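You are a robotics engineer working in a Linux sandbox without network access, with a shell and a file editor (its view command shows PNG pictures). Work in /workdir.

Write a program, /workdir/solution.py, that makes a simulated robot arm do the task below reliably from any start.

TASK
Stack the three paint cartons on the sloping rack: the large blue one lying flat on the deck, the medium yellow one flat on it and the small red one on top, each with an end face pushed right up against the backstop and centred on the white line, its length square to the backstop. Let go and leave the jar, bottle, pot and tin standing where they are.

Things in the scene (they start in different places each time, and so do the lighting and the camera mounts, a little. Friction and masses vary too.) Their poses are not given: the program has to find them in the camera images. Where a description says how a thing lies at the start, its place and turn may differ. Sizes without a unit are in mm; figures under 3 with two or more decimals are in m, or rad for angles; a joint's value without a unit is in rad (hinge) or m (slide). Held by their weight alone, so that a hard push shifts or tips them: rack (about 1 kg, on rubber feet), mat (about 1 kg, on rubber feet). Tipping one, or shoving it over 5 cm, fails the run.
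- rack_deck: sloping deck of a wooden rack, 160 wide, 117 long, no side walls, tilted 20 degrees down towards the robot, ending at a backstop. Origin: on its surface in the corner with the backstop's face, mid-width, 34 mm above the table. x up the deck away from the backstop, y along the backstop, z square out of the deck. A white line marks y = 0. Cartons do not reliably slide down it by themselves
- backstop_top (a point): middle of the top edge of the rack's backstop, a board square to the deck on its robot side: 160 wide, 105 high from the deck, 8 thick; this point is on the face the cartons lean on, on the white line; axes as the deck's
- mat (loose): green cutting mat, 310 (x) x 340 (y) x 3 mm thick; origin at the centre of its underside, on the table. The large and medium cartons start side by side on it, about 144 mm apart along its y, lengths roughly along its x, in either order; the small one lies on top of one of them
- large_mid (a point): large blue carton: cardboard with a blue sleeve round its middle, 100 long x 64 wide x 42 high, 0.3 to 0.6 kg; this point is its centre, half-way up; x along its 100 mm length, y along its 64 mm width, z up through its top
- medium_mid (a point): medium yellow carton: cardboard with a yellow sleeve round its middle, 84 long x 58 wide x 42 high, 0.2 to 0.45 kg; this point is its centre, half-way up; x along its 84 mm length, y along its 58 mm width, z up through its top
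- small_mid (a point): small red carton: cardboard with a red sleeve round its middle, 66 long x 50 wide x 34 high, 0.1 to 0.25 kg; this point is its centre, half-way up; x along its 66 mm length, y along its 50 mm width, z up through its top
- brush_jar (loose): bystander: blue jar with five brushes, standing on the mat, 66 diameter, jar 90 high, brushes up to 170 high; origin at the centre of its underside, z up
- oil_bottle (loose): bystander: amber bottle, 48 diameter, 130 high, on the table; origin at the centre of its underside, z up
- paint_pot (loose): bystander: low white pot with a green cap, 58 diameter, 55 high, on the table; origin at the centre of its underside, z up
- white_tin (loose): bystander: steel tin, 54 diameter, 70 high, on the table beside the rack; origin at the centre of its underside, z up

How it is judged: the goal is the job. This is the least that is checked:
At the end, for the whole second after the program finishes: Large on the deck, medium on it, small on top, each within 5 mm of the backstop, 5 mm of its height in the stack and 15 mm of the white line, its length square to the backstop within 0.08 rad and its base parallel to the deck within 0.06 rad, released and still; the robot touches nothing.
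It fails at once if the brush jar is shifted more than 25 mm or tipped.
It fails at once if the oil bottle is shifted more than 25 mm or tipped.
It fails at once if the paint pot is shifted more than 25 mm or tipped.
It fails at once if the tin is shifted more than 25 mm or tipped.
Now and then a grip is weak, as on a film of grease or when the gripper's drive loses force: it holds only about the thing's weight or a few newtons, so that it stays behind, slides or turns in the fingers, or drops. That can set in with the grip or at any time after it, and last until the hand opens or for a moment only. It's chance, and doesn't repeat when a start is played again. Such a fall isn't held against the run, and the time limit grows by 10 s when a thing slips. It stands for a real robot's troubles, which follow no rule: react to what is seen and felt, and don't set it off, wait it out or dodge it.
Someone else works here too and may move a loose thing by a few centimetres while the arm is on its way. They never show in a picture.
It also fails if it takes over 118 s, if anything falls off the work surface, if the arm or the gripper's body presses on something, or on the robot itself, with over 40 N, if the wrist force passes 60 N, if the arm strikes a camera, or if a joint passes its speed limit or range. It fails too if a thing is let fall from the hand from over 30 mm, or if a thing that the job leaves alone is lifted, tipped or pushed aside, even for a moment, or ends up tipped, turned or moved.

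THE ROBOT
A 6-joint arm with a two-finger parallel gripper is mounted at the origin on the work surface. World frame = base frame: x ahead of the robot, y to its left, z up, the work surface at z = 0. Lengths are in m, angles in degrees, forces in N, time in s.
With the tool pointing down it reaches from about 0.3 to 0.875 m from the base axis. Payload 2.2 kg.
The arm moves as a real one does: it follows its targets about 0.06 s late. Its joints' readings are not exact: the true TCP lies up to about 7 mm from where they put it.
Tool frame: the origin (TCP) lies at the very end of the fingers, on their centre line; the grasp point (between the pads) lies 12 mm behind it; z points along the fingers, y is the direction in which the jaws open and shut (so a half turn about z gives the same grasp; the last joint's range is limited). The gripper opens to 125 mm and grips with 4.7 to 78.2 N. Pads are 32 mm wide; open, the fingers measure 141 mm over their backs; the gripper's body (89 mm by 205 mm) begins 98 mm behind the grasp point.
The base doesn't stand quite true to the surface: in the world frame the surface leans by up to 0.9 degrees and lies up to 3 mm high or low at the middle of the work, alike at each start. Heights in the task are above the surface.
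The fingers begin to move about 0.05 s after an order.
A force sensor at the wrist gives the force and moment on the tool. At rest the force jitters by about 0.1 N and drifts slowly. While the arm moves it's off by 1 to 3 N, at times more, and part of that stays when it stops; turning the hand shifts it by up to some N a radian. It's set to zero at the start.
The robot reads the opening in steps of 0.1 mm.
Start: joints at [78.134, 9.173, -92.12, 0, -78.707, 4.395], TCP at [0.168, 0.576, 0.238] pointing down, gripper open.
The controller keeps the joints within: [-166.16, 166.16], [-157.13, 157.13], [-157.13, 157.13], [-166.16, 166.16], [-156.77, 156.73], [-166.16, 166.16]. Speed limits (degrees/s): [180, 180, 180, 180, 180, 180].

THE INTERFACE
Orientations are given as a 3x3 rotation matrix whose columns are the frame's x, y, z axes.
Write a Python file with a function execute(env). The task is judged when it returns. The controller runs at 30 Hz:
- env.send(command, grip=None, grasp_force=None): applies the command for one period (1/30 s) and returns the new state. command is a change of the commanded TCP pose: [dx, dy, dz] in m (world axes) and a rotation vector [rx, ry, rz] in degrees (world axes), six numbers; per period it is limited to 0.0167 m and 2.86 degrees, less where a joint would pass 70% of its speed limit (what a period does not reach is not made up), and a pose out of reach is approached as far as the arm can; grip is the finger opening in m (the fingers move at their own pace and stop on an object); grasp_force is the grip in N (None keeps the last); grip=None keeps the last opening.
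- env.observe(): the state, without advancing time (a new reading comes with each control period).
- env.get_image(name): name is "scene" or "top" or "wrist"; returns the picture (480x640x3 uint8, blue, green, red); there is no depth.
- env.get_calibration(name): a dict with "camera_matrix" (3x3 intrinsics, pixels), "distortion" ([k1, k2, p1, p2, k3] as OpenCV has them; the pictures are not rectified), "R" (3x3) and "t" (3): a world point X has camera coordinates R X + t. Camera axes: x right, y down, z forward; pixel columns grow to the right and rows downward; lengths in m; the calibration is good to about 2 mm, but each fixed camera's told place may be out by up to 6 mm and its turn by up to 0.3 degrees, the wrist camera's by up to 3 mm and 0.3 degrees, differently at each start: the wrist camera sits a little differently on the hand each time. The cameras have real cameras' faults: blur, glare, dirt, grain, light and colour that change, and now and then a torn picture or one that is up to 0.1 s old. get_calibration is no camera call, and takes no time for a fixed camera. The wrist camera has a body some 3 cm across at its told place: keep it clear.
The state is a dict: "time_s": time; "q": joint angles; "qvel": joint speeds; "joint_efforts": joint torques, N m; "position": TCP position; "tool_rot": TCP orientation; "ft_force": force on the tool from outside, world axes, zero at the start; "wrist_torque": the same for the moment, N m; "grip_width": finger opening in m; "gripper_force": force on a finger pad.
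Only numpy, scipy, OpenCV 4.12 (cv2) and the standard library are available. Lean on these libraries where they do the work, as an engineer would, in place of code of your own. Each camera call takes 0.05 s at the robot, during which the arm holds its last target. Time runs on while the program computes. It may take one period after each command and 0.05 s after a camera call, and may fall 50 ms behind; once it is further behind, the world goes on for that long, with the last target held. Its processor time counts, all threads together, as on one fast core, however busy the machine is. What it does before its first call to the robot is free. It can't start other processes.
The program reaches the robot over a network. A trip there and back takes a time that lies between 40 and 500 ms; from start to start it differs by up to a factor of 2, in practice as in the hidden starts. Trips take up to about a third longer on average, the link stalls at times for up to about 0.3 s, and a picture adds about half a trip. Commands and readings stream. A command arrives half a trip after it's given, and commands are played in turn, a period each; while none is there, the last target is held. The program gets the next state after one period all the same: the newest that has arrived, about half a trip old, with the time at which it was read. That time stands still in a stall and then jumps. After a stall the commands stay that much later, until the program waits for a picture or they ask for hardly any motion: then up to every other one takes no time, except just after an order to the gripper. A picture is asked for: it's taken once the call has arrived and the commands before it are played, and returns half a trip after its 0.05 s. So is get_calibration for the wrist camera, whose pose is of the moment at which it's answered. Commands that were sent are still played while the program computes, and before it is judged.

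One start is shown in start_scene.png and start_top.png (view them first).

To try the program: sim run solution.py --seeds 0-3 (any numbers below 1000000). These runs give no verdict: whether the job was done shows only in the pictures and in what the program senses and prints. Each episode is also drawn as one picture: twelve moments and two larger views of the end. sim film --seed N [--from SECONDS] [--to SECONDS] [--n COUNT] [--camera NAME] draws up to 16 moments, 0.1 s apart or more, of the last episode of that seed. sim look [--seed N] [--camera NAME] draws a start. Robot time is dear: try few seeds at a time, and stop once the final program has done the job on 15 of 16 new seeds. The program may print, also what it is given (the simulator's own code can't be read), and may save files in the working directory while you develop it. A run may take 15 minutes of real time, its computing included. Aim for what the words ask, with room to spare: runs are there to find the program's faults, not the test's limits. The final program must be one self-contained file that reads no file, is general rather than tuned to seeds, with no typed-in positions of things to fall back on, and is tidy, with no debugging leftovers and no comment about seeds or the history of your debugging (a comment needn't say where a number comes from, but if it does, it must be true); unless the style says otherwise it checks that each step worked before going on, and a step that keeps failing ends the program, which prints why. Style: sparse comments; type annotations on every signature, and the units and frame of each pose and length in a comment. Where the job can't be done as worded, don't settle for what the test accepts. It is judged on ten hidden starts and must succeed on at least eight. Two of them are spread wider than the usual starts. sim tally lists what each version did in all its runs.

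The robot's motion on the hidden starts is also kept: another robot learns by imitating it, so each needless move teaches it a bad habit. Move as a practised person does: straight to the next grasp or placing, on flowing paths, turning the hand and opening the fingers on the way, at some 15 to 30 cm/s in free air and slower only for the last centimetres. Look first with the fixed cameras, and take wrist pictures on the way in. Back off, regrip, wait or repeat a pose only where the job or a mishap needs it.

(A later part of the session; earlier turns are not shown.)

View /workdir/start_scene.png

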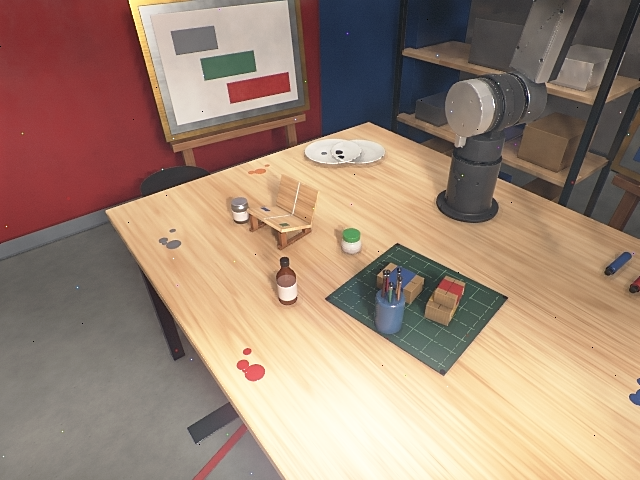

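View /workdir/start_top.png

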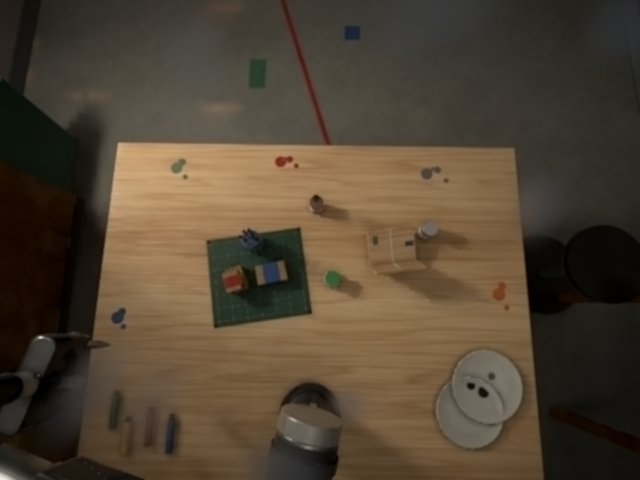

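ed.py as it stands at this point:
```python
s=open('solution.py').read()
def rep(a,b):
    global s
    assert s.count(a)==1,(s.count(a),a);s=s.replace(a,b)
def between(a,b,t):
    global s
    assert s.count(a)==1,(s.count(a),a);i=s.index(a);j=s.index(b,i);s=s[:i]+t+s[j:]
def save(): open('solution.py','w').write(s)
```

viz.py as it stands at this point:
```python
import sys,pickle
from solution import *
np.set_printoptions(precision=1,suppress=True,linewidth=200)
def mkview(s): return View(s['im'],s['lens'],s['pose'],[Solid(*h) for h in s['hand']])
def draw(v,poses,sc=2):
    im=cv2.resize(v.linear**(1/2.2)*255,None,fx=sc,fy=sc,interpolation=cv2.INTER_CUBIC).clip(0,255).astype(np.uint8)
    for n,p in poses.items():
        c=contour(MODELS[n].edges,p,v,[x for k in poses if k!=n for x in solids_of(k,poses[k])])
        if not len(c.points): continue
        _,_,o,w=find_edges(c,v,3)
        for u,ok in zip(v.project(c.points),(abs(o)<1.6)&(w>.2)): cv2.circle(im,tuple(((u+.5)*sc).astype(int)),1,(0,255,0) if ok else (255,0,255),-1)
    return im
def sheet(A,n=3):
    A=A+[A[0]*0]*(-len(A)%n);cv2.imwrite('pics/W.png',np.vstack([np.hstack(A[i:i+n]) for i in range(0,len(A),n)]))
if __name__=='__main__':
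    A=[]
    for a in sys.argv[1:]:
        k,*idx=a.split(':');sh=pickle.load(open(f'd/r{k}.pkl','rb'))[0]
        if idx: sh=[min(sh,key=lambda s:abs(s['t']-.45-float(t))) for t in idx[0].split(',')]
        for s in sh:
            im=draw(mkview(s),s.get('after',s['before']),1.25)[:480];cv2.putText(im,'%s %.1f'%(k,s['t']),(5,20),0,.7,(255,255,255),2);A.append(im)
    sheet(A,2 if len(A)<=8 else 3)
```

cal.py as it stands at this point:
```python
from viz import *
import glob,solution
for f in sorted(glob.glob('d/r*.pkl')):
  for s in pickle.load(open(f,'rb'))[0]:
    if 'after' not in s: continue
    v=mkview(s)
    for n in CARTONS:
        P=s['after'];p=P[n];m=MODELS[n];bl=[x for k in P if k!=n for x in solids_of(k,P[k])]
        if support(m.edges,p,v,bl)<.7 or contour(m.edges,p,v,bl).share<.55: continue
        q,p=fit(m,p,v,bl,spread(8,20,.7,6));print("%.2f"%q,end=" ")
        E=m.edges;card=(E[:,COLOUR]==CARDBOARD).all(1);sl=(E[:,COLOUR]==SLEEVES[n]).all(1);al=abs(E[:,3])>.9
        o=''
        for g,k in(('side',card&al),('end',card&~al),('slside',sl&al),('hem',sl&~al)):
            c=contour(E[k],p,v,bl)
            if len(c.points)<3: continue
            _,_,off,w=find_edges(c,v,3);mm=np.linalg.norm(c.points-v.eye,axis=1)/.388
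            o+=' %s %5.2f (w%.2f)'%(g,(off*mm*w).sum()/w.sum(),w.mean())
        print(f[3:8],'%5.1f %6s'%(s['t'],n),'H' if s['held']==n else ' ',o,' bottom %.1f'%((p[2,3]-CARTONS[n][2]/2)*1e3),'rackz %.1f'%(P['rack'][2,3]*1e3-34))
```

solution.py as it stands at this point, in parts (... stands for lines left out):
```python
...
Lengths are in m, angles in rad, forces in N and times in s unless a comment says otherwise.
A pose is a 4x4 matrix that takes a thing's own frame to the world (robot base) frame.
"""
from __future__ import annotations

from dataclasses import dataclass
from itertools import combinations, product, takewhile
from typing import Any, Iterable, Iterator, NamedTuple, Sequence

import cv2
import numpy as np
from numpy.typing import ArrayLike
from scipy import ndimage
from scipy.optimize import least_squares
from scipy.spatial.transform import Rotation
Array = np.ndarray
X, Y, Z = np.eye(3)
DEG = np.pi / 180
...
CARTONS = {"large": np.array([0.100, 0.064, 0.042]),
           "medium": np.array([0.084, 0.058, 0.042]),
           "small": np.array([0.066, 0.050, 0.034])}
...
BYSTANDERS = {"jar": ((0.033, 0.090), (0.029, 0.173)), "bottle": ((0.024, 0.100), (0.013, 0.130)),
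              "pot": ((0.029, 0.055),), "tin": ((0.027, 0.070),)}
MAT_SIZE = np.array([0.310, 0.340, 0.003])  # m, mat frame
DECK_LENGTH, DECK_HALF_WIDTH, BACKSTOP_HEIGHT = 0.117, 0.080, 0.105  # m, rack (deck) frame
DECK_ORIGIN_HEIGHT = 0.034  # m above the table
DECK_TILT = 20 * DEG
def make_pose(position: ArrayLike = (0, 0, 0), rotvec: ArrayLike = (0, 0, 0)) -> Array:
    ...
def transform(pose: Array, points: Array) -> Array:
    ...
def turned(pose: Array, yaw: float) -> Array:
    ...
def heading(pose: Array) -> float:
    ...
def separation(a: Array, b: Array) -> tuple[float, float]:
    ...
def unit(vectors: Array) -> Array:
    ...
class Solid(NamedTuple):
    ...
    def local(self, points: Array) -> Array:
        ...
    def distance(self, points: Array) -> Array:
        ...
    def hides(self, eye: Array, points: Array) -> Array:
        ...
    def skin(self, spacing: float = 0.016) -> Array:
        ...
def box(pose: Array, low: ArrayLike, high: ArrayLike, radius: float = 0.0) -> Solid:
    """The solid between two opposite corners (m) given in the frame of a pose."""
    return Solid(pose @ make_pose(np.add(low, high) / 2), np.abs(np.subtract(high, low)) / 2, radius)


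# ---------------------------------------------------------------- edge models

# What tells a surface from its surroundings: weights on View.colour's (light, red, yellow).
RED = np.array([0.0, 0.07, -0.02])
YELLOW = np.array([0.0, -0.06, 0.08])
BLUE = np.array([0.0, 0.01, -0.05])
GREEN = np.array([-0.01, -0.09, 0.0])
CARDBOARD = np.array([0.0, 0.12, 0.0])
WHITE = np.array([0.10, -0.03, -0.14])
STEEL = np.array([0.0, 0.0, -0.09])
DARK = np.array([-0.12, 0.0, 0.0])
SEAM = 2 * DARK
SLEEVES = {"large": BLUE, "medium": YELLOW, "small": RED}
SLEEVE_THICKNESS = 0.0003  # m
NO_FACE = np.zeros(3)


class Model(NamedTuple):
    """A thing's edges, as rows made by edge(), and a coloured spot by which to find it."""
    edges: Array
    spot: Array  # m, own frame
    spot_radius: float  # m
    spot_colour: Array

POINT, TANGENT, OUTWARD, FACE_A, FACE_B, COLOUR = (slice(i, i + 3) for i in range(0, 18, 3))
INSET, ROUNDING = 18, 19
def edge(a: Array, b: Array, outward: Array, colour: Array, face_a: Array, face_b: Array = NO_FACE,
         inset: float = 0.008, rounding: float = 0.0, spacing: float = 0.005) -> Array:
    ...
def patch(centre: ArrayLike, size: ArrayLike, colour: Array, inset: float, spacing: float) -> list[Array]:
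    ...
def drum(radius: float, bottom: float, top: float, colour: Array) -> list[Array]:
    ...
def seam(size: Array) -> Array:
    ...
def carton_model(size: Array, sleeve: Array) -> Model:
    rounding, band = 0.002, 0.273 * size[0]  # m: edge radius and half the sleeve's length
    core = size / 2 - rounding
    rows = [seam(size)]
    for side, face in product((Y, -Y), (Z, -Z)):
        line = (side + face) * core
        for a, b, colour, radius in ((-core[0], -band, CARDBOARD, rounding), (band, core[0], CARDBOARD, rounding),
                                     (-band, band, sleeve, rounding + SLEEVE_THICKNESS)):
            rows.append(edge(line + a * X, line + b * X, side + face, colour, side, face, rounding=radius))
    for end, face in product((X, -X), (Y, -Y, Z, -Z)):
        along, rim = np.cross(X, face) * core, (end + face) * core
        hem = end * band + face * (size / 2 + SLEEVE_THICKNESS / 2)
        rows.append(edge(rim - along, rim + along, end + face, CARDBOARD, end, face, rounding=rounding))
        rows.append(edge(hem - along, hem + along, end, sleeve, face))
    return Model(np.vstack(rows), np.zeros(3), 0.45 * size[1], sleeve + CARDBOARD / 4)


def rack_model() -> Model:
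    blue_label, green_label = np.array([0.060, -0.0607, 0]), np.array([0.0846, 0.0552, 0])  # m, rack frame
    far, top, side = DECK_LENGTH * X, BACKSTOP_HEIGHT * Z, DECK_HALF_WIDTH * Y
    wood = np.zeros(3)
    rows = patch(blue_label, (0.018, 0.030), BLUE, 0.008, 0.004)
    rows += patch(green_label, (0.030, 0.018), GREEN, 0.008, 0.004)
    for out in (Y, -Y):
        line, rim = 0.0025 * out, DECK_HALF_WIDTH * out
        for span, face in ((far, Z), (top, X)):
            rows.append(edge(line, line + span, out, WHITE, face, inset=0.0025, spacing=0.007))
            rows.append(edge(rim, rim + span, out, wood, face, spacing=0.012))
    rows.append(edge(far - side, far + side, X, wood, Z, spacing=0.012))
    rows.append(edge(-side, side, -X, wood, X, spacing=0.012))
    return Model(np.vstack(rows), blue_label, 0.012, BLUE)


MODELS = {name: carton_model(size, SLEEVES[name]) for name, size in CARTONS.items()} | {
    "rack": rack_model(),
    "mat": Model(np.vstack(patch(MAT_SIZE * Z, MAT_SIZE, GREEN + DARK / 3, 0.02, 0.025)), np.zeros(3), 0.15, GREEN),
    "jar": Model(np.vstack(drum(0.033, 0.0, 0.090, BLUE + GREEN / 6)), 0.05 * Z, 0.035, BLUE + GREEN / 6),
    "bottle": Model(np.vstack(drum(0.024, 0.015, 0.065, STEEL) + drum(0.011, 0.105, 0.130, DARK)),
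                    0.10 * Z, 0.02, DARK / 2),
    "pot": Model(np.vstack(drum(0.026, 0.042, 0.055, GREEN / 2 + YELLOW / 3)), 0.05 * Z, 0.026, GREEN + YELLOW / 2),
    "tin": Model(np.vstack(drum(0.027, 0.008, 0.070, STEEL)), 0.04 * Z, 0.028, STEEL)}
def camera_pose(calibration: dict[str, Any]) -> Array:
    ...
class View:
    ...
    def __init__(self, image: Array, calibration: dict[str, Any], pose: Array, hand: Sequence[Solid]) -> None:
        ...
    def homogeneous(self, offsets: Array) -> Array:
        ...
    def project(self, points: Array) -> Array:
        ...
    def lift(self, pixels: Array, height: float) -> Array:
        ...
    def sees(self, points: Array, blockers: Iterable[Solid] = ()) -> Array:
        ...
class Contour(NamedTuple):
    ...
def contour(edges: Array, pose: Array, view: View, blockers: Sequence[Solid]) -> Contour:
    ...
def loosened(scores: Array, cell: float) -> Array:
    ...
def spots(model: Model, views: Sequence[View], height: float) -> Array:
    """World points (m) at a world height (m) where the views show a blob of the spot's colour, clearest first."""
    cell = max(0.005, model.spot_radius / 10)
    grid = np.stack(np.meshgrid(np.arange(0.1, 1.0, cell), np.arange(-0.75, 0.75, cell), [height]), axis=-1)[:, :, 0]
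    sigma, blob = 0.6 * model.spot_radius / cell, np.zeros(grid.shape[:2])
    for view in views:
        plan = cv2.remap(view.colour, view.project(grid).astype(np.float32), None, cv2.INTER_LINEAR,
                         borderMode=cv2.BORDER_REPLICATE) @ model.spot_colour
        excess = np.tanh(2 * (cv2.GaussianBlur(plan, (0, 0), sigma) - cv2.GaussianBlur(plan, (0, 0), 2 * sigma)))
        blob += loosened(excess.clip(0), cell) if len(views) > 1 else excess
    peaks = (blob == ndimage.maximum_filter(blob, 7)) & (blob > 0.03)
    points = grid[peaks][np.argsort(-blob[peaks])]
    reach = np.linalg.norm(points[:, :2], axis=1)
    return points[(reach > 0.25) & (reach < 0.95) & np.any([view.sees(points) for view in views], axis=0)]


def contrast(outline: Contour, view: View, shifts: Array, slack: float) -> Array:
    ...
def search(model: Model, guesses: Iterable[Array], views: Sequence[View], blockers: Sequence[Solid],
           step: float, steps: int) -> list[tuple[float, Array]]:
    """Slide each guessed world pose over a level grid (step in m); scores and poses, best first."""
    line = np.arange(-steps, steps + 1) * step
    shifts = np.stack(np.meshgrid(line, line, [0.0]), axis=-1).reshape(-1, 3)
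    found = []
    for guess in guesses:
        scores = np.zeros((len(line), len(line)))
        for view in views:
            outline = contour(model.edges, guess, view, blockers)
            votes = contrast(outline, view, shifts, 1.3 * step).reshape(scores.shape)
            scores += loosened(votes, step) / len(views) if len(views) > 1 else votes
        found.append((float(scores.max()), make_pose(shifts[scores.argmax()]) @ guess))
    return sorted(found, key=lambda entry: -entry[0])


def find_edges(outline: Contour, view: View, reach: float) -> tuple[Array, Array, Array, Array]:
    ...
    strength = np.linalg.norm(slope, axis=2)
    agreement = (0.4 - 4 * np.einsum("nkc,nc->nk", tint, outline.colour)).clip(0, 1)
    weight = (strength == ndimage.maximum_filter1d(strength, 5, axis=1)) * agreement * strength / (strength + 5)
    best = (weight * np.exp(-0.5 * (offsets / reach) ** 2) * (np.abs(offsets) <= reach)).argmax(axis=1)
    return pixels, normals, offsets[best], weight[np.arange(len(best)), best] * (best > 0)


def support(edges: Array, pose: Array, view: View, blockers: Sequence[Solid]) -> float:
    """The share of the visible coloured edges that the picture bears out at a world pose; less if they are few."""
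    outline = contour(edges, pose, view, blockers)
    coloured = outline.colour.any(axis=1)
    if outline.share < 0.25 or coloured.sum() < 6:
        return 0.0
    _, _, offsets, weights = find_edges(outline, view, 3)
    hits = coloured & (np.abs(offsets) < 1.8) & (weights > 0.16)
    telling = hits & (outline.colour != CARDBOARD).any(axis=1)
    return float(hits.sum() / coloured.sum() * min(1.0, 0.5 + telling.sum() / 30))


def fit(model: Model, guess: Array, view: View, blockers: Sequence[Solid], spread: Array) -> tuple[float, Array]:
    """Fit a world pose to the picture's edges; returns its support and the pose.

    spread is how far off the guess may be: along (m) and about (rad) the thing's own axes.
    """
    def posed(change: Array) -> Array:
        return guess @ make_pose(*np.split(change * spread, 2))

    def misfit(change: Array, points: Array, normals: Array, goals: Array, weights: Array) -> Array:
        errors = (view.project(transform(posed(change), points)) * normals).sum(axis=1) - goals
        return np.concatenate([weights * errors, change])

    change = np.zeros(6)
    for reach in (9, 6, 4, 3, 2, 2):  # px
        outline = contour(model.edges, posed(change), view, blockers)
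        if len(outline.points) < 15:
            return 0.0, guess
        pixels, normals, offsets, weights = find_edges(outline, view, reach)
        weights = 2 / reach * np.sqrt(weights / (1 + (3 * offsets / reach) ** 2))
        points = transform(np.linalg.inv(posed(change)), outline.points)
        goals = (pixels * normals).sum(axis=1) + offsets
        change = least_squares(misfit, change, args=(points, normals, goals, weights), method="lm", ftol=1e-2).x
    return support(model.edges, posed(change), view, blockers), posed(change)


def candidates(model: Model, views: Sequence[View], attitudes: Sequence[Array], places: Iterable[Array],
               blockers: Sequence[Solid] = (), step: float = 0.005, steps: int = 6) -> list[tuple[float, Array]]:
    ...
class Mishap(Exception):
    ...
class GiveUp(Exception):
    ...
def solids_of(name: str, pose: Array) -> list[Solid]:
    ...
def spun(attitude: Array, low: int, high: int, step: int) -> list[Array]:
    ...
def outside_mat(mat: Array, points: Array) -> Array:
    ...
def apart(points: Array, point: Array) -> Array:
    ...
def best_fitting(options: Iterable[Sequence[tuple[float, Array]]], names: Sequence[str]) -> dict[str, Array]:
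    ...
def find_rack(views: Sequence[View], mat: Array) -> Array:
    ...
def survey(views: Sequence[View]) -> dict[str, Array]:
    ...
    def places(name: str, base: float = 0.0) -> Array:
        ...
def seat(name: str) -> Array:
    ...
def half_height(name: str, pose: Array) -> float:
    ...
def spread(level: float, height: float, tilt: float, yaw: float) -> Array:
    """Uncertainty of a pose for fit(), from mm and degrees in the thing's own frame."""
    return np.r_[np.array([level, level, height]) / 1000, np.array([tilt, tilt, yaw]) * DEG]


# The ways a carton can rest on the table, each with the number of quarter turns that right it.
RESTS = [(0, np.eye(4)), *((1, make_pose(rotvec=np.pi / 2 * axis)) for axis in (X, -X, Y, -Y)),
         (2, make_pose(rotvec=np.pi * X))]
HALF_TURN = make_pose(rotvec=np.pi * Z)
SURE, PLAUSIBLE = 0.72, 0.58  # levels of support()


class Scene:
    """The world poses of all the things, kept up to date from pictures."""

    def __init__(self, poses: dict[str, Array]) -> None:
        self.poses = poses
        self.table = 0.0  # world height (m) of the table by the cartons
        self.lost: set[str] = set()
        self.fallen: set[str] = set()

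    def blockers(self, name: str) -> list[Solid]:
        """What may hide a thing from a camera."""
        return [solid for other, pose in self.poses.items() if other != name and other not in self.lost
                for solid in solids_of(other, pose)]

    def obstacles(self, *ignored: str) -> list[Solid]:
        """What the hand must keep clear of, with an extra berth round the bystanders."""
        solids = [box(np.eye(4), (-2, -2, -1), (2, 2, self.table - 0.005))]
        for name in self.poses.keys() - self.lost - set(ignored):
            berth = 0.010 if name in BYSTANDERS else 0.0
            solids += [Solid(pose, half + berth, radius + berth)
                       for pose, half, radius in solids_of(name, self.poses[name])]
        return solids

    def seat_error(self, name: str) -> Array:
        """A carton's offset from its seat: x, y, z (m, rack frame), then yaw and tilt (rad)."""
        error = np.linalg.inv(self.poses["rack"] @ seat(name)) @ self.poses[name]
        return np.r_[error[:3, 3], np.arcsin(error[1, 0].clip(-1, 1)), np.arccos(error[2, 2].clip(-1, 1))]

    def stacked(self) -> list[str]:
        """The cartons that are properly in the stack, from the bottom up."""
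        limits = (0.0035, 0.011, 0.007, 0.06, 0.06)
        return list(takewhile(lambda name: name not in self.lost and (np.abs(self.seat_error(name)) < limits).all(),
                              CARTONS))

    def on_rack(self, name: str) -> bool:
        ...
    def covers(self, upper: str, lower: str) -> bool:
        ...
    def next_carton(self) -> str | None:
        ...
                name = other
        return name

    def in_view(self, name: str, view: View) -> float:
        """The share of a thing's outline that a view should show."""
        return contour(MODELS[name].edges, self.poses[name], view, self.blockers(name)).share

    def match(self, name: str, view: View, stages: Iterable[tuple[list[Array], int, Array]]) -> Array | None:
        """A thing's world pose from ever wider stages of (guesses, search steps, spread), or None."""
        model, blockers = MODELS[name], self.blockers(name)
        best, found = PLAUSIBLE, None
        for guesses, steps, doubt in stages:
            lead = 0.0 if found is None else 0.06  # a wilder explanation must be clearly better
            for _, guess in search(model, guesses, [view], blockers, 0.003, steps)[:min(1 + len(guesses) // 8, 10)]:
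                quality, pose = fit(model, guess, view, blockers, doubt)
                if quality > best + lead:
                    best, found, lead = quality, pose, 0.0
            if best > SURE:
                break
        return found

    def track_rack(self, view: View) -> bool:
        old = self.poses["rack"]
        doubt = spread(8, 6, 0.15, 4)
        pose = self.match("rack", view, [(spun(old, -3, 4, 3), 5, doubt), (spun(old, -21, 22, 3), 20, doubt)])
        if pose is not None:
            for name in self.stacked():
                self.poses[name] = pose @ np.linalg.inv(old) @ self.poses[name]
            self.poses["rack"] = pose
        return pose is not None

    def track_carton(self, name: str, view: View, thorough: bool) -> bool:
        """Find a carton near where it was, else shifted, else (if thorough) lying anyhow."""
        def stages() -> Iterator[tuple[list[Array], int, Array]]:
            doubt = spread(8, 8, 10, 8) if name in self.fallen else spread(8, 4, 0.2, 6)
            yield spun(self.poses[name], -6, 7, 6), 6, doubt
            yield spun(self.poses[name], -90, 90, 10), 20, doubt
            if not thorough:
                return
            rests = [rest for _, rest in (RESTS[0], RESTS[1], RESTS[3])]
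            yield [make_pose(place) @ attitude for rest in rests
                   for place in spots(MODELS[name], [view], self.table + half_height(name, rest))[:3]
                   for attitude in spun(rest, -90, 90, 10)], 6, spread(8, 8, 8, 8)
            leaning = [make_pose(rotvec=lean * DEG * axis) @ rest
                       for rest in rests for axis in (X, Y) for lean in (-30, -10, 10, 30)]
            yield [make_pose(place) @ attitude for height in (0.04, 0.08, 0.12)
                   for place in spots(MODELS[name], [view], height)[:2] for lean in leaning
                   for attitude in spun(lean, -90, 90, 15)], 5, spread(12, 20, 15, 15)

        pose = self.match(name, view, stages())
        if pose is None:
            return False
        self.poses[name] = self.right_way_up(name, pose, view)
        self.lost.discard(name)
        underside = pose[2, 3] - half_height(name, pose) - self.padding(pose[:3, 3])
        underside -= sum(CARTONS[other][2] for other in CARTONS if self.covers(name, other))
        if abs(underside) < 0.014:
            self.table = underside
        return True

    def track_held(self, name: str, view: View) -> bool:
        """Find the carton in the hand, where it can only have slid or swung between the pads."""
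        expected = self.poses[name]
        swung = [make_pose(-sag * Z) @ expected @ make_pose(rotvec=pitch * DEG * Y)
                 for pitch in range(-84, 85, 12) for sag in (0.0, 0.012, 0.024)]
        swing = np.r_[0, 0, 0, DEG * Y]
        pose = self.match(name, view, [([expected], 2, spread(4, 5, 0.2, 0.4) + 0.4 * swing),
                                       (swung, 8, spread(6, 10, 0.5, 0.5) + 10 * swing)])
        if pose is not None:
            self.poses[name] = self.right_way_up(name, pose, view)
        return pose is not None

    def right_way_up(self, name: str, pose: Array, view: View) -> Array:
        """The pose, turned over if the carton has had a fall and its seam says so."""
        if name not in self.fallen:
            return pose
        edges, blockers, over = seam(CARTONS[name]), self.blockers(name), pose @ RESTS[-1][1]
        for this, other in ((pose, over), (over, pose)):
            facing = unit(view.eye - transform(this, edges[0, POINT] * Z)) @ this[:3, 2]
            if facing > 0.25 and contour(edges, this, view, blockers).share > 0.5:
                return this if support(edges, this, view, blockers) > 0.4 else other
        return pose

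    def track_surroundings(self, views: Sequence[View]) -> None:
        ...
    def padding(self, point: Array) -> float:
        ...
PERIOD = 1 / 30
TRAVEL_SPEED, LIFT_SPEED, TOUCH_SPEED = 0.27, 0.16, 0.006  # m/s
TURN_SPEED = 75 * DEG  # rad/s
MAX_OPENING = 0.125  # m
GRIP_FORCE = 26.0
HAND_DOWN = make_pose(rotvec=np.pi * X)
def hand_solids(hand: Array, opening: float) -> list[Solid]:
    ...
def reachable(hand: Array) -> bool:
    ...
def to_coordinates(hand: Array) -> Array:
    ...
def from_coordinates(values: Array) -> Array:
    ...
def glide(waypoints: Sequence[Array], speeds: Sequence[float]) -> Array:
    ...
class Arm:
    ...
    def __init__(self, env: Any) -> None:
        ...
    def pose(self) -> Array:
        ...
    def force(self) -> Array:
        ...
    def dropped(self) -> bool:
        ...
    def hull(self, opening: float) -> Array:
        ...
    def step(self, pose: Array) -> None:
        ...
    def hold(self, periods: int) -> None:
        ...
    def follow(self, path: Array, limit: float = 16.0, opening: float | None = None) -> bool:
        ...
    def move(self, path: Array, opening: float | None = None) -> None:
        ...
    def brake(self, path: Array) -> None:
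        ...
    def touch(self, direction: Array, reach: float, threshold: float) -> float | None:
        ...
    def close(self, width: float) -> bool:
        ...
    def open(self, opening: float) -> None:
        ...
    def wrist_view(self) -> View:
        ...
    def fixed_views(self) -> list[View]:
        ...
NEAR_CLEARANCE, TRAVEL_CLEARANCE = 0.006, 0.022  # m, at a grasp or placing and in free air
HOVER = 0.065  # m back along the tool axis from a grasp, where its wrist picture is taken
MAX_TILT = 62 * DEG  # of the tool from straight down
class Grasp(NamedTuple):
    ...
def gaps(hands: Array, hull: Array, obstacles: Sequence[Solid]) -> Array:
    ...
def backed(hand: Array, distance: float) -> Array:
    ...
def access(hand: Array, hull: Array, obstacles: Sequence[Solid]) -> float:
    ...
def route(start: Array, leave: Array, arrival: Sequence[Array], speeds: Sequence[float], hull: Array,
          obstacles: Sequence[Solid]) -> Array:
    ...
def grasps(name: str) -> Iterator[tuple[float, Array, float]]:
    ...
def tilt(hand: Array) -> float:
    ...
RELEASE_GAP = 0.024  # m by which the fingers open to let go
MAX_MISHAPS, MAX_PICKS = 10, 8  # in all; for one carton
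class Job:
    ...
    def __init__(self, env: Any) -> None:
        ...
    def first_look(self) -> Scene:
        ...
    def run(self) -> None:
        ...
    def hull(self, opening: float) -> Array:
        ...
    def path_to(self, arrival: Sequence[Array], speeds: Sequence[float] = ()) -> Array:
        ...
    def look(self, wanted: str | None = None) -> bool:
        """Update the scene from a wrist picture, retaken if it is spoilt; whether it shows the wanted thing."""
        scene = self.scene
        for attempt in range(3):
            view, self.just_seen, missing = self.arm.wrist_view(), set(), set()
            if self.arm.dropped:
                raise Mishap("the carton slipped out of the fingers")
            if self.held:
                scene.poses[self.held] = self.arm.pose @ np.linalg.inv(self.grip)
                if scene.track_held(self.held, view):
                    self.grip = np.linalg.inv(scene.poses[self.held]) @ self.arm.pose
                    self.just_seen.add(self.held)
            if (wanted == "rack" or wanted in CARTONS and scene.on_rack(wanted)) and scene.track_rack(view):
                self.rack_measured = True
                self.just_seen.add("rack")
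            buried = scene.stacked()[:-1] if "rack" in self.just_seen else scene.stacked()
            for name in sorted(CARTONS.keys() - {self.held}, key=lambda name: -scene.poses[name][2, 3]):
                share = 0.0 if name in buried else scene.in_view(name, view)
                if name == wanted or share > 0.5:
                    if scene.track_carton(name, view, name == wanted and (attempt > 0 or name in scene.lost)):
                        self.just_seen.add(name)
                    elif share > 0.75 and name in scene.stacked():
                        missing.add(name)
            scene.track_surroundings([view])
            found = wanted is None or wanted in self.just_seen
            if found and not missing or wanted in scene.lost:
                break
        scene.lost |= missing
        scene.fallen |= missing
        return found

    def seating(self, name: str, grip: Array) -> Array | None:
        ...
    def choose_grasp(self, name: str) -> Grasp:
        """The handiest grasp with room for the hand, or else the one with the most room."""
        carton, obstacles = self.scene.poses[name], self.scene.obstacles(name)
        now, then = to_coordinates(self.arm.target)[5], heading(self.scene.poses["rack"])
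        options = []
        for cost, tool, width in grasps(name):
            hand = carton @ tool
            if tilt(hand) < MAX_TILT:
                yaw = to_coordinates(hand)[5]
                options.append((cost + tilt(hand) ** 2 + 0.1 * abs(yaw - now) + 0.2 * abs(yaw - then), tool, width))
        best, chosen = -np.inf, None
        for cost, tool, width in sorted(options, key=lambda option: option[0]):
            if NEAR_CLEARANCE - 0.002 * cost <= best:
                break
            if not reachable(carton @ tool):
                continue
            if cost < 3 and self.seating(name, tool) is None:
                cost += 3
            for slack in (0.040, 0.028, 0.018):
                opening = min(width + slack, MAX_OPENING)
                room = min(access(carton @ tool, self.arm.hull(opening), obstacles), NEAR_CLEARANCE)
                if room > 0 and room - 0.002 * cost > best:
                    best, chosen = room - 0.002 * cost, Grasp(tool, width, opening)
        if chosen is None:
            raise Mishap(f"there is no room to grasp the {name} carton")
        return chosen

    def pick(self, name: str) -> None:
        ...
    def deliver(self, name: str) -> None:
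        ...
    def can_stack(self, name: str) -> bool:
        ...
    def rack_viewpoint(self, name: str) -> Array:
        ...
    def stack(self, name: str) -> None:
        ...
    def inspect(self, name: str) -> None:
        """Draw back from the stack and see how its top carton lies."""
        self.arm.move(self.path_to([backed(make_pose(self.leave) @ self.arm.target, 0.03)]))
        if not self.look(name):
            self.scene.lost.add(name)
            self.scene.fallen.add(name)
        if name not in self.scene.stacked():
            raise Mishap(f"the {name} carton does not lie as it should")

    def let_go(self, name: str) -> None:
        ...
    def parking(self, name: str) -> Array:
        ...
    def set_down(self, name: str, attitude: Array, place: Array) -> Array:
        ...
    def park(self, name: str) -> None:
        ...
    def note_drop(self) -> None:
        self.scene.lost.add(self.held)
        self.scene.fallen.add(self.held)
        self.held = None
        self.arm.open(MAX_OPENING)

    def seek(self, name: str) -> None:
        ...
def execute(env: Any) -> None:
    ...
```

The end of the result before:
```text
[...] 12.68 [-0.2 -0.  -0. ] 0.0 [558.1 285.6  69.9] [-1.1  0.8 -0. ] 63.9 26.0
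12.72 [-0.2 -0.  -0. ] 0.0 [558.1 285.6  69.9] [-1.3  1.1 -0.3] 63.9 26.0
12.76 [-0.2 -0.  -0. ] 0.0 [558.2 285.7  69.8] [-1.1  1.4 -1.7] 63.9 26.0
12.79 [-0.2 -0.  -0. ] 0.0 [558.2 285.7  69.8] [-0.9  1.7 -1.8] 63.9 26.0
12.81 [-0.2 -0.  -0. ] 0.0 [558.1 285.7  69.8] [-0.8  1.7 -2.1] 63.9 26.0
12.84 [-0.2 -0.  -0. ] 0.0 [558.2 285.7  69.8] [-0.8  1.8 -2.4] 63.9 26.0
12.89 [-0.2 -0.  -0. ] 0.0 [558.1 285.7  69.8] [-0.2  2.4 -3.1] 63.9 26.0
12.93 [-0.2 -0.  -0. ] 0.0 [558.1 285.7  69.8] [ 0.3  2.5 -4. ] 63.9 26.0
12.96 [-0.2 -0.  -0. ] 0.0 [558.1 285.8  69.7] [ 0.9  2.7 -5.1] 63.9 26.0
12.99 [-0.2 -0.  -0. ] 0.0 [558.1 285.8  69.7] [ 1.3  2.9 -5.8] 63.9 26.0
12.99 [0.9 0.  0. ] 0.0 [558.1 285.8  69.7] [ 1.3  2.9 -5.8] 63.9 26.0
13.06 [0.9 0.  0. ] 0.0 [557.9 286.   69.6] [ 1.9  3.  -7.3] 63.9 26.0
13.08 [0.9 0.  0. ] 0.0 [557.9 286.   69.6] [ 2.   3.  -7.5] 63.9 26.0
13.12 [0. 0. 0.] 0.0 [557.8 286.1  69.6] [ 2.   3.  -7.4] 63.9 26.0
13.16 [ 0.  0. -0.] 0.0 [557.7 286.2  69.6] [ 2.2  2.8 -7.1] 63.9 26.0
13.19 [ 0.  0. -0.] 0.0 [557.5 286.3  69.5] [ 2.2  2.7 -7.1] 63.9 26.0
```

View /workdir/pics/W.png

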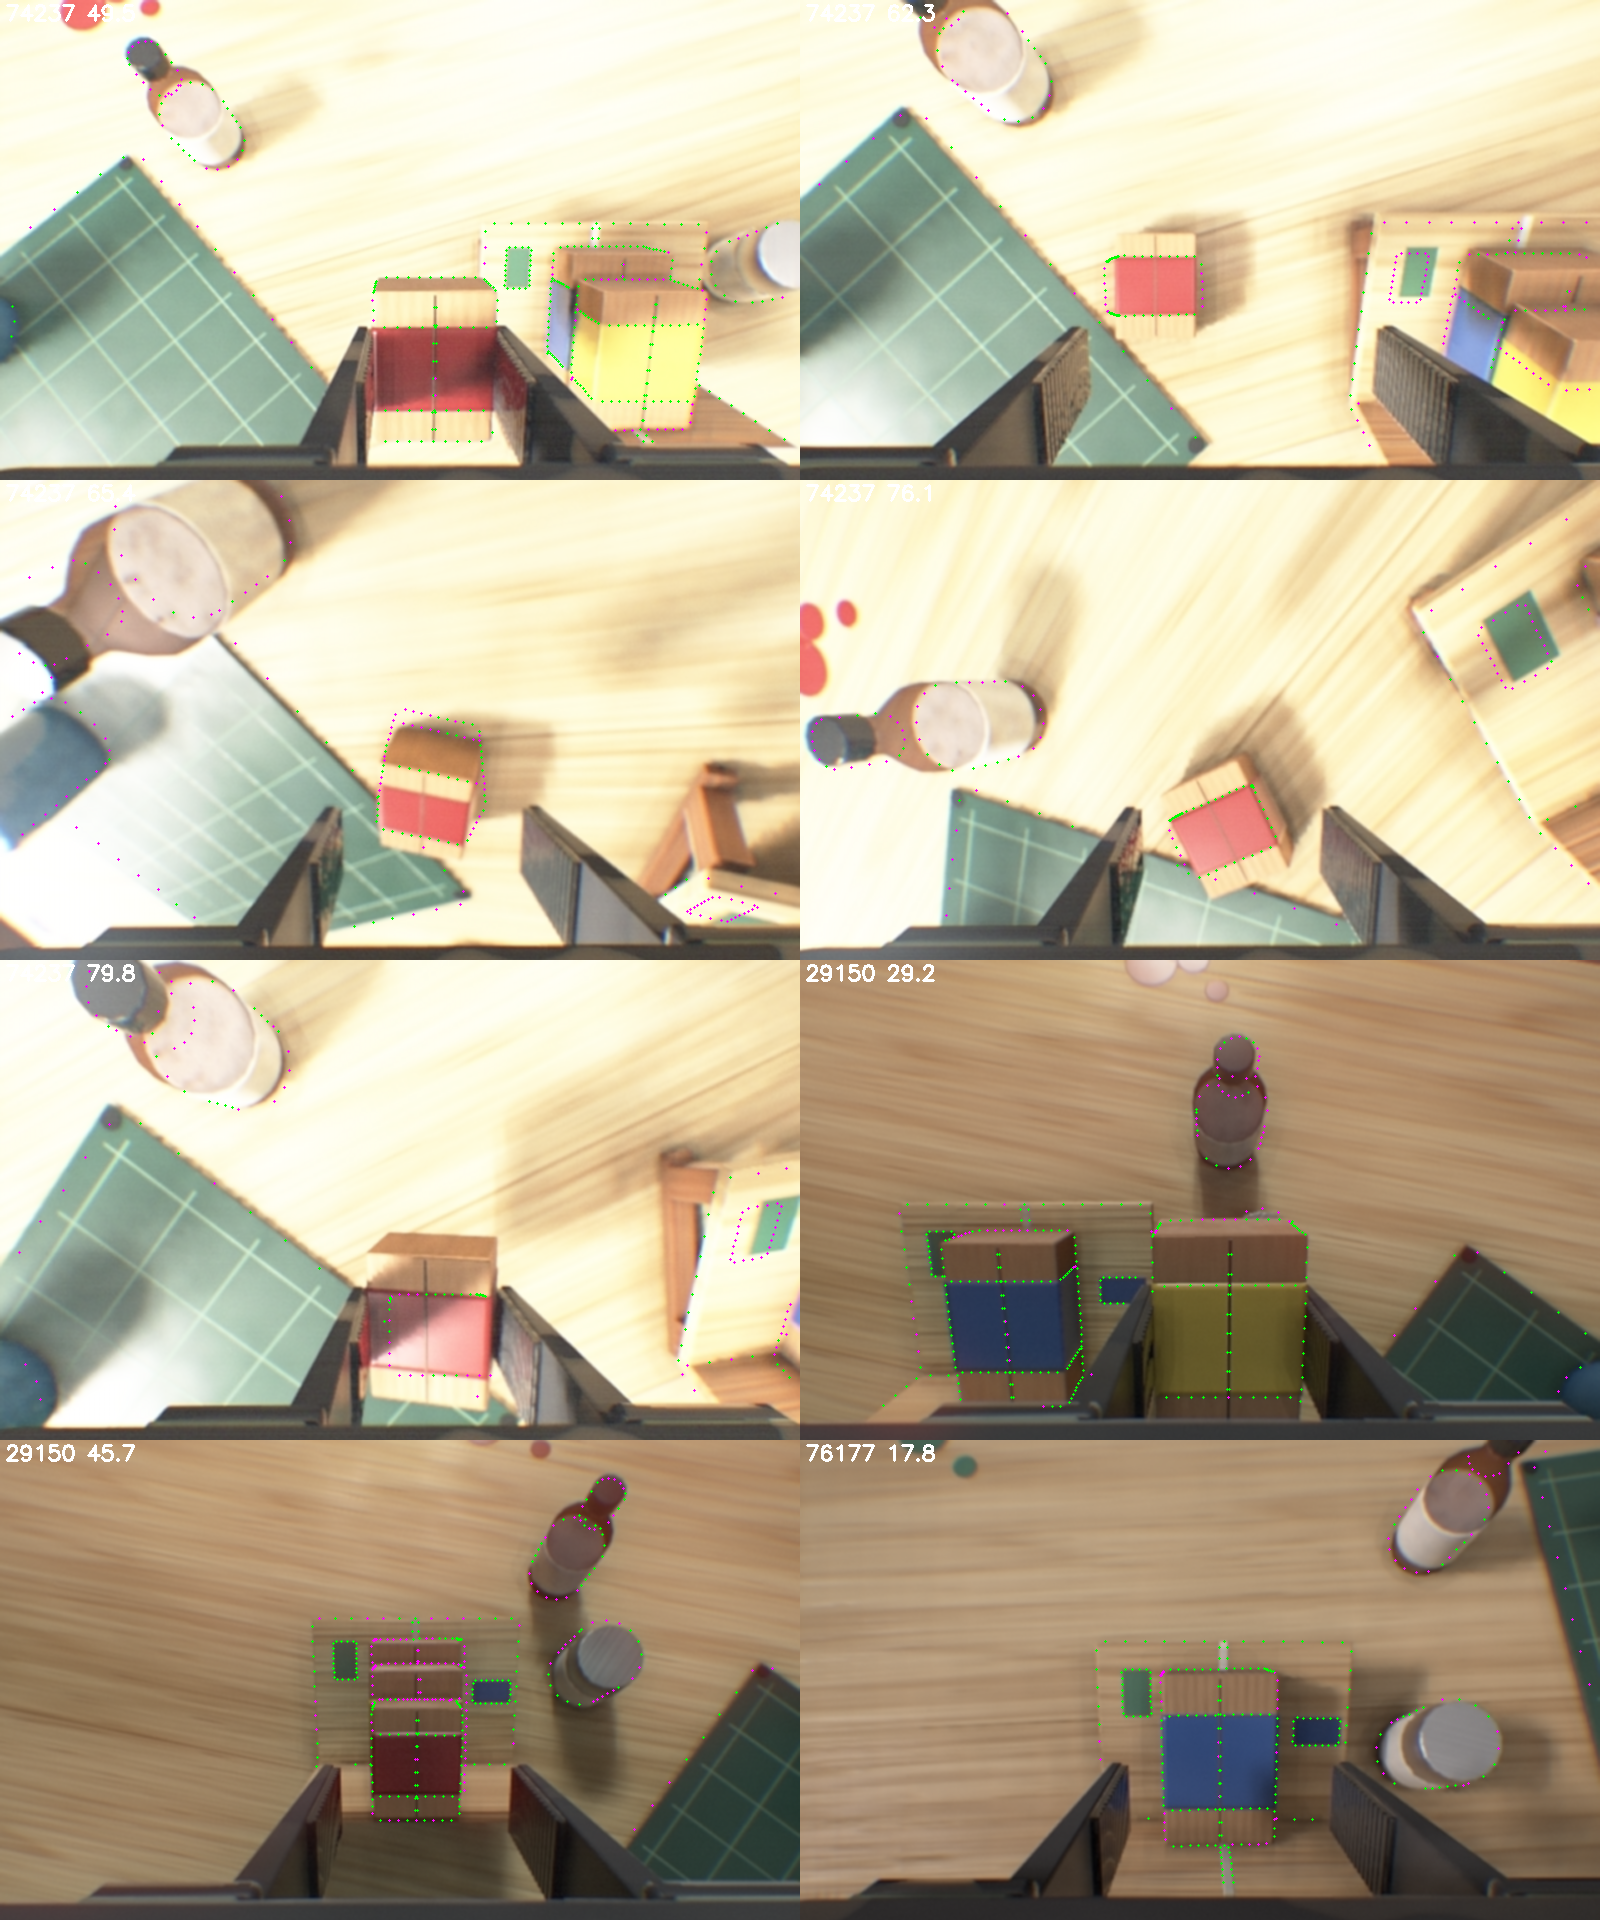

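```bash
cd /workdir; python3 - <<'E'
from ed import *
rep("np.array([0.060, -0.0607, 0]), np.array([0.0846, 0.0552, 0])","np.array([0.0593, -0.060, 0]), np.array([0.0838, 0.0547, 0])")
between("def support(","def fit(",'''def confirmed(outline: Contour, view: View) -> float:
    """The share of a contour's coloured samples that lie on an edge in the picture."""
    _, _, offsets, weights = find_edges(outline, view, 3)
    return float(((np.abs(offsets) < 1.8) & (weights > 0.16))[outline.colour.any(axis=1)].mean())


def support(model: Model, pose: Array, view: View, blockers: Sequence[Solid]) -> float:
    """How well, from 0 to 1, the picture bears out a model at a world pose."""
    outline = contour(model.edges, pose, view, blockers)
    painted, plain = ((outline.colour == colour).all(axis=1) for colour in (model.paint, CARDBOARD))
    if outline.share < 0.25 or outline.colour.any(axis=1).sum() < 20:
        return 0.0
    if not plain.any():
        return confirmed(outline, view)
    inside = view.project(outline.points - 0.003 * outline.across).astype(np.float32)
    tint = cv2.remap(view.colour, inside[None], None, cv2.INTER_LINEAR)[0] @ model.paint
    sleeve_shows = np.median(tint[painted]) - np.percentile(tint[plain], 65) if painted.any() else 0.0
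    return confirmed(outline, view) * float(np.clip(0.5 + 1.5 * sleeve_shows, 0.5, 1))


''')
rep("return support(model.edges, posed(change)","return support(model, posed(change)")
rep("    spot_colour: Array\n","    paint: Array  # the spot's colour\n")
rep("borderMode=cv2.BORDER_REPLICATE) @ model.spot_colour","borderMode=cv2.BORDER_REPLICATE) @ tint")
rep("    for view in views:\n        plan =","    tint = model.paint + CARDBOARD / 4 * (model.edges[:, COLOUR] == CARDBOARD).all(axis=1).any()\n    for view in views:\n        plan =")
rep("sleeve + CARDBOARD / 4)","sleeve)")
rep("""            if facing > 0.25 and contour(edges, this, view, blockers).share > 0.5:
                return this if support(edges, this, view, blockers) > 0.4 else other""","""            outline = contour(edges, this, view, blockers)
            if facing > 0.25 and outline.share > 0.5:
                return this if shows_line(outline, view) else other""")
rep("def support(",'''def shows_line(outline: Contour, view: View) -> bool:
    """Whether a thin dark line runs along a contour or within a few pixels of it."""
    pixels = view.project(outline.points)
    normal = unit(view.project(outline.points[0] + 1e-4 * outline.across[0]) - pixels[0])
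    grid = (pixels[:, None] + np.arange(-7, 8)[:, None] * normal).astype(np.float32)
    light = np.log(cv2.remap(view.linear, grid, None, cv2.INTER_LINEAR) + 0.003).mean(axis=2)
    dips = np.minimum(light[:, :-6], light[:, 6:]) - light[:, 3:-3]
    return bool(np.median(dips, axis=0).max() > 0.025)


def support(''')
between("    def match(","    def track_rack",'''    def match(self, name: str, view: View, stages: Iterable[tuple[list[Array], int, Array]],
              possible: Callable[[Array], bool]) -> Array | None:
        """A thing's world pose from ever wider stages of (guesses, search steps, spread), or None."""
        model, blockers = MODELS[name], self.blockers(name)
        best, found = PLAUSIBLE, None
        for guesses, steps, doubt in stages:
            lead = 0.0 if found is None else 0.08  # a wilder explanation must be clearly better
            for _, guess in search(model, guesses, [view], blockers, 0.003, steps)[:min(1 + len(guesses) // 8, 10)]:
                quality, pose = fit(model, guess, view, blockers, doubt)
                if quality > best + lead and possible(pose):
                    best, found, lead = quality, pose, 0.0
            if best > SURE:
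                break
        return found

    def can_rest(self, name: str, pose: Array) -> bool:
        """Whether a carton at this world pose lies flat on the table or has something to lean on."""
        underside = pose[2, 3] - half_height(name, pose) - self.table
        if abs(underside) < 0.02 and np.abs(pose[2, :3]).max() > np.cos(5 * DEG):
            return True
        skin = Solid(pose, CARTONS[name] / 2).skin()
        return underside > -0.012 and min(solid.distance(skin).min() for solid in self.blockers(name)) < 0.014

''')
rep("Any, Iterable","Any, Callable, Iterable")
rep("""[(spun(old, -3, 4, 3), 5, doubt), (spun(old, -21, 22, 3), 20, doubt)])""","""[(spun(old, -3, 4, 3), 5, doubt), (spun(old, -21, 22, 3), 20, doubt)],
                          lambda pose: abs(pose[2, 3] - DECK_ORIGIN_HEIGHT) < 0.025)""")
between("            doubt = spread(8, 8, 10, 8) if","            if not thorough","""            last = self.poses[name]
            if name in self.fallen and not self.on_rack(name):
                flat = levelled(last)
                flat[2, 3] = self.table + self.padding(flat[:3, 3]) + half_height(name, flat)
                yield twirled(flat, range(-30, 31, 10)), 20, resting_spread(flat, 1.0)
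            doubt = resting_spread(last, 10.0 if name in self.fallen else 0.2)
            yield twirled(last, (-6, 0, 6)), 6, doubt
            yield twirled(last, range(-90, 90, 10)), 20, doubt
""")
between("            yield [make_pose(place) @ attitude for rest in rests","            leaning =","""            for rest in rests:
                places = spots(MODELS[name], [view], self.table + half_height(name, rest))[:3]
                yield ([make_pose(place) @ attitude for place in places for attitude in spun(rest, -90, 90, 10)],
                       7, resting_spread(rest, 1.0))
            yield [self.poses["rack"] @ make_pose((0.01, side, 0)) @ attitude for side in (-0.04, 0.04)
                   for attitude in twirled(seat(name), range(-90, 90, 10))], 14, spread(8, 8, 5, 8)
""")
rep("self.match(name, view, stages())","self.match(name, view, stages(), lambda pose: self.can_rest(name, pose))")
rep("""(swung, 8, spread(6, 10, 0.5, 0.5) + 10 * swing)])""","""(swung, 8, spread(6, 10, 0.5, 0.5) + 10 * swing)],
                          lambda pose: abs((pose[:3, 3] - expected[:3, 3]) @ jaws) < 0.006)""")
rep("def track_held(self, name: str, view: View)","def track_held(self, name: str, view: View, jaws: Array)")
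rep('where it can only have slid or swung between the pads."""','where it can only have slid, or swung about the jaws\' axis (world)."""')
rep("""        swung = [make_pose(-sag * Z) @ expected @ make_pose(rotvec=pitch * DEG * Y)""","""        axis = jaws @ expected[:3, :3]
        swung = [make_pose(-sag * Z) @ expected @ make_pose(rotvec=pitch * DEG * axis)""")
rep("np.r_[0, 0, 0, DEG * Y]","np.r_[0, 0, 0, DEG * np.abs(axis)]")
rep("scene.track_held(self.held, view)","scene.track_held(self.held, view, self.arm.pose[:3, 1])")
rep("HALF_TURN = make_pose(rotvec=np.pi * Z)\nSURE, PLAUSIBLE = 0.72, 0.58  # levels of support()\n",'''HALF_TURN = make_pose(rotvec=np.pi * Z)
SURE, PLAUSIBLE = 0.72, 0.58  # levels of support()


def upward_axis(pose: Array) -> Array:
    """The one of a world pose's own axes, with its sign, that points most nearly up."""
    index = np.abs(pose[2, :3]).argmax()
    return np.sign(pose[2, index]) * np.eye(3)[index]


def levelled(pose: Array) -> Array:
    """A carton's world pose, turned about its centre onto the nearest face."""
    turn, _ = Rotation.align_vectors([pose[2, :3]], [upward_axis(pose)])
    return pose @ make_pose(rotvec=turn.as_rotvec())


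def twirled(pose: Array, angles: Iterable[float]) -> list[Array]:
    """A carton's world pose, turned by angles in degrees on the face it lies on."""
    return [pose @ make_pose(rotvec=angle * DEG * upward_axis(pose)) for angle in angles]


def resting_spread(pose: Array, tilt: float) -> Array:
    """Uncertainty for fit() of a carton that lies, to within tilt (degrees), on its lowest face."""
    up = upward_axis(pose) != 0
    return np.r_[np.where(up, 0.003 + 0.001 * tilt, 0.008), np.where(up, 6, tilt) * DEG]
''')
rep("limits = (0.0035, 0.011, 0.007, 0.06, 0.06)","limits = (0.0038, 0.011, 0.010, 0.06, 0.06)")
rep("""        self.scene.lost.add(self.held)
        self.scene.fallen.add(self.held)
""","""        self.scene.lose(self.held)
""")
rep("""            self.scene.lost.add(name)
            self.scene.fallen.add(name)
""","""            self.scene.lose(name)
""")
rep("""        scene.lost |= missing
        scene.fallen |= missing
""","""        scene.lose(*missing)
""")
rep("    def blockers(",'''    def lose(self, *names: str) -> None:
        """Note that cartons may now lie anywhere and anyhow."""
        self.lost.update(names)
        self.fallen.update(names)

    def blockers(''')
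rep("""        if chosen is None:
""","""        if chosen is None:
            self.scene.lost.add(name)
""")
save()
E
cat > rp.py <<'E'
from viz import *
import glob,solution,time
_f=solution.fit;Q=[]
def f(*a):
    r=_f(*a);Q.append(round(r[0],2));return r
solution.fit=f
for fn in sorted(glob.glob('d/r*.pkl')):
  for s in pickle.load(open(fn,'rb'))[0]:
    if 'after' not in s: continue
    v=mkview(s);S=Scene(dict(s['after']));o=''
    if S.in_view('rack',v)>.3 and S.track_rack(v):
        o+=' rackz %.1f'%(S.poses['rack'][2,3]*1e3-34)
        for n in [n for n in CARTONS if n!=s['held'] and S.on_rack(n)][-1:]:
            S.poses[n]=S.poses['rack']@seat(n);S.track_carton(n,v,False);o+=' %s %s q%.2f'%(n,S.seat_error(n)*[1e3,1e3,1e3,57,57],Q[-1])
    for n in CARTONS:
        c=contour(seam(CARTONS[n]),S.poses[n],v,S.blockers(n))
        if c.share>.5 and not shows_line(c,v): o+=' NOSEAM '+n
    for n in s['lost']:
        S=Scene(dict(s['before']));S.lose(n);Q.clear();r=S.track_carton(n,v,True);o+=' LOST %s %s %s %s'%(n,r,Q,S.poses[n][2,:3])
    if o: print(fn[3:8],'%.1f'%s['t'],s['held'],o)
E
python3 rp.py
```

```text
29150 16.7 large  rackz 3.2
29150 29.2 medium  rackz 2.0 large [-0.1  0.6  1.4  0.2  0. ] q0.89
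29150 34.7 None  rackz 0.5 medium [-1.8  1.9  0.2  0.3  0. ] q0.84
29150 40.5 small  rackz 1.6 medium [0.  1.1 1.7 0.3 0.1] q0.83
29150 45.7 None  rackz 0.6 small [-0.4  2.8  3.5 -0.4  0. ] q0.86
48923 5.3 None  NOSEAM large
48923 9.5 large  rackz -4.9
48923 14.8 None  rackz -3.7 large [-0.7 -2.5  0.2  0.2  0.1] q0.92
48923 30.6 medium  rackz -5.4 large [ 0.  -1.4  2.8  0.2  0.1] q0.83
48923 36.1 None  rackz -4.2 medium [-0.6 -2.8 -0.6  0.2  0. ] q0.88
48923 43.4 small  rackz -8.2 medium [-0.2 -2.7  0.8  0.4  0.1] q0.92
48923 48.7 None  rackz -3.1 small [ 0.3 -2.5  3.5  0.5  0. ] q0.90
74237 4.5 None  NOSEAM small
74237 7.7 small  NOSEAM small
74237 16.2 large  rackz -3.4
74237 21.8 None  rackz -2.5 large [-0.2 -2.7  1.2  0.3  0. ] q0.81 NOSEAM large
74237 34.0 None  NOSEAM small
74237 37.5 medium  rackz -5.0 large [ 0.3 -1.5  4.3  0.5  0.1] q0.70 NOSEAM large
74237 43.1 None  rackz -2.7 medium [-0. -0.  0. -0.  0.] q0.57
74237 45.7 None  NOSEAM small
74237 49.5 small  rackz -11.5 medium [ 0.8 -1.2  8.4  0.9  0. ] q0.75
74237 56.6 None  rackz -4.5 medium [ 0.  0.  0. -0.  0.] q0.25
74237 62.3 None  rackz -5.5 medium [0. 0. 0. 0. 0.] q0.00 LOST small True [0.61, 0.66, 0.62, 0.3, 0.59, 0.61, 0.51, 0.31, 0.36, 0.31, 0.38, 0.49, 0.64, 0.38, 0.36, 0.27, 0.51, 0.32, 0.47, 0.45, 0.46, 0.47, 0.31, 0.26, 0.27, 0.38, 0.0, 0.0, 0.0, 0.0, 0.0, 0.42, 0.29, 0.3, 0.38, 0.31, 0.56, 0.51, 0.56, 0.43, 0.4] [0. 0. 1.]
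76177 11.0 large  rackz -0.2
76177 17.8 None  rackz -0.7 large [-0.7  3.8  1.2  1.9  0. ] q0.78
76177 31.8 None  LOST medium True [0.96] [0. 0. 1.]
76177 37.0 medium  rackz 2.0 large [-0.3  1.4  1.7  1.3  0.1] q0.75
76177 47.3 small  rackz 1.6 medium [-0.5  0.2  0.4  0.3  0. ] q0.91
76177 53.2 None  rackz 1.4 small [ 0.2  3.2  2.9 -0.5  0. ] q0.87
```

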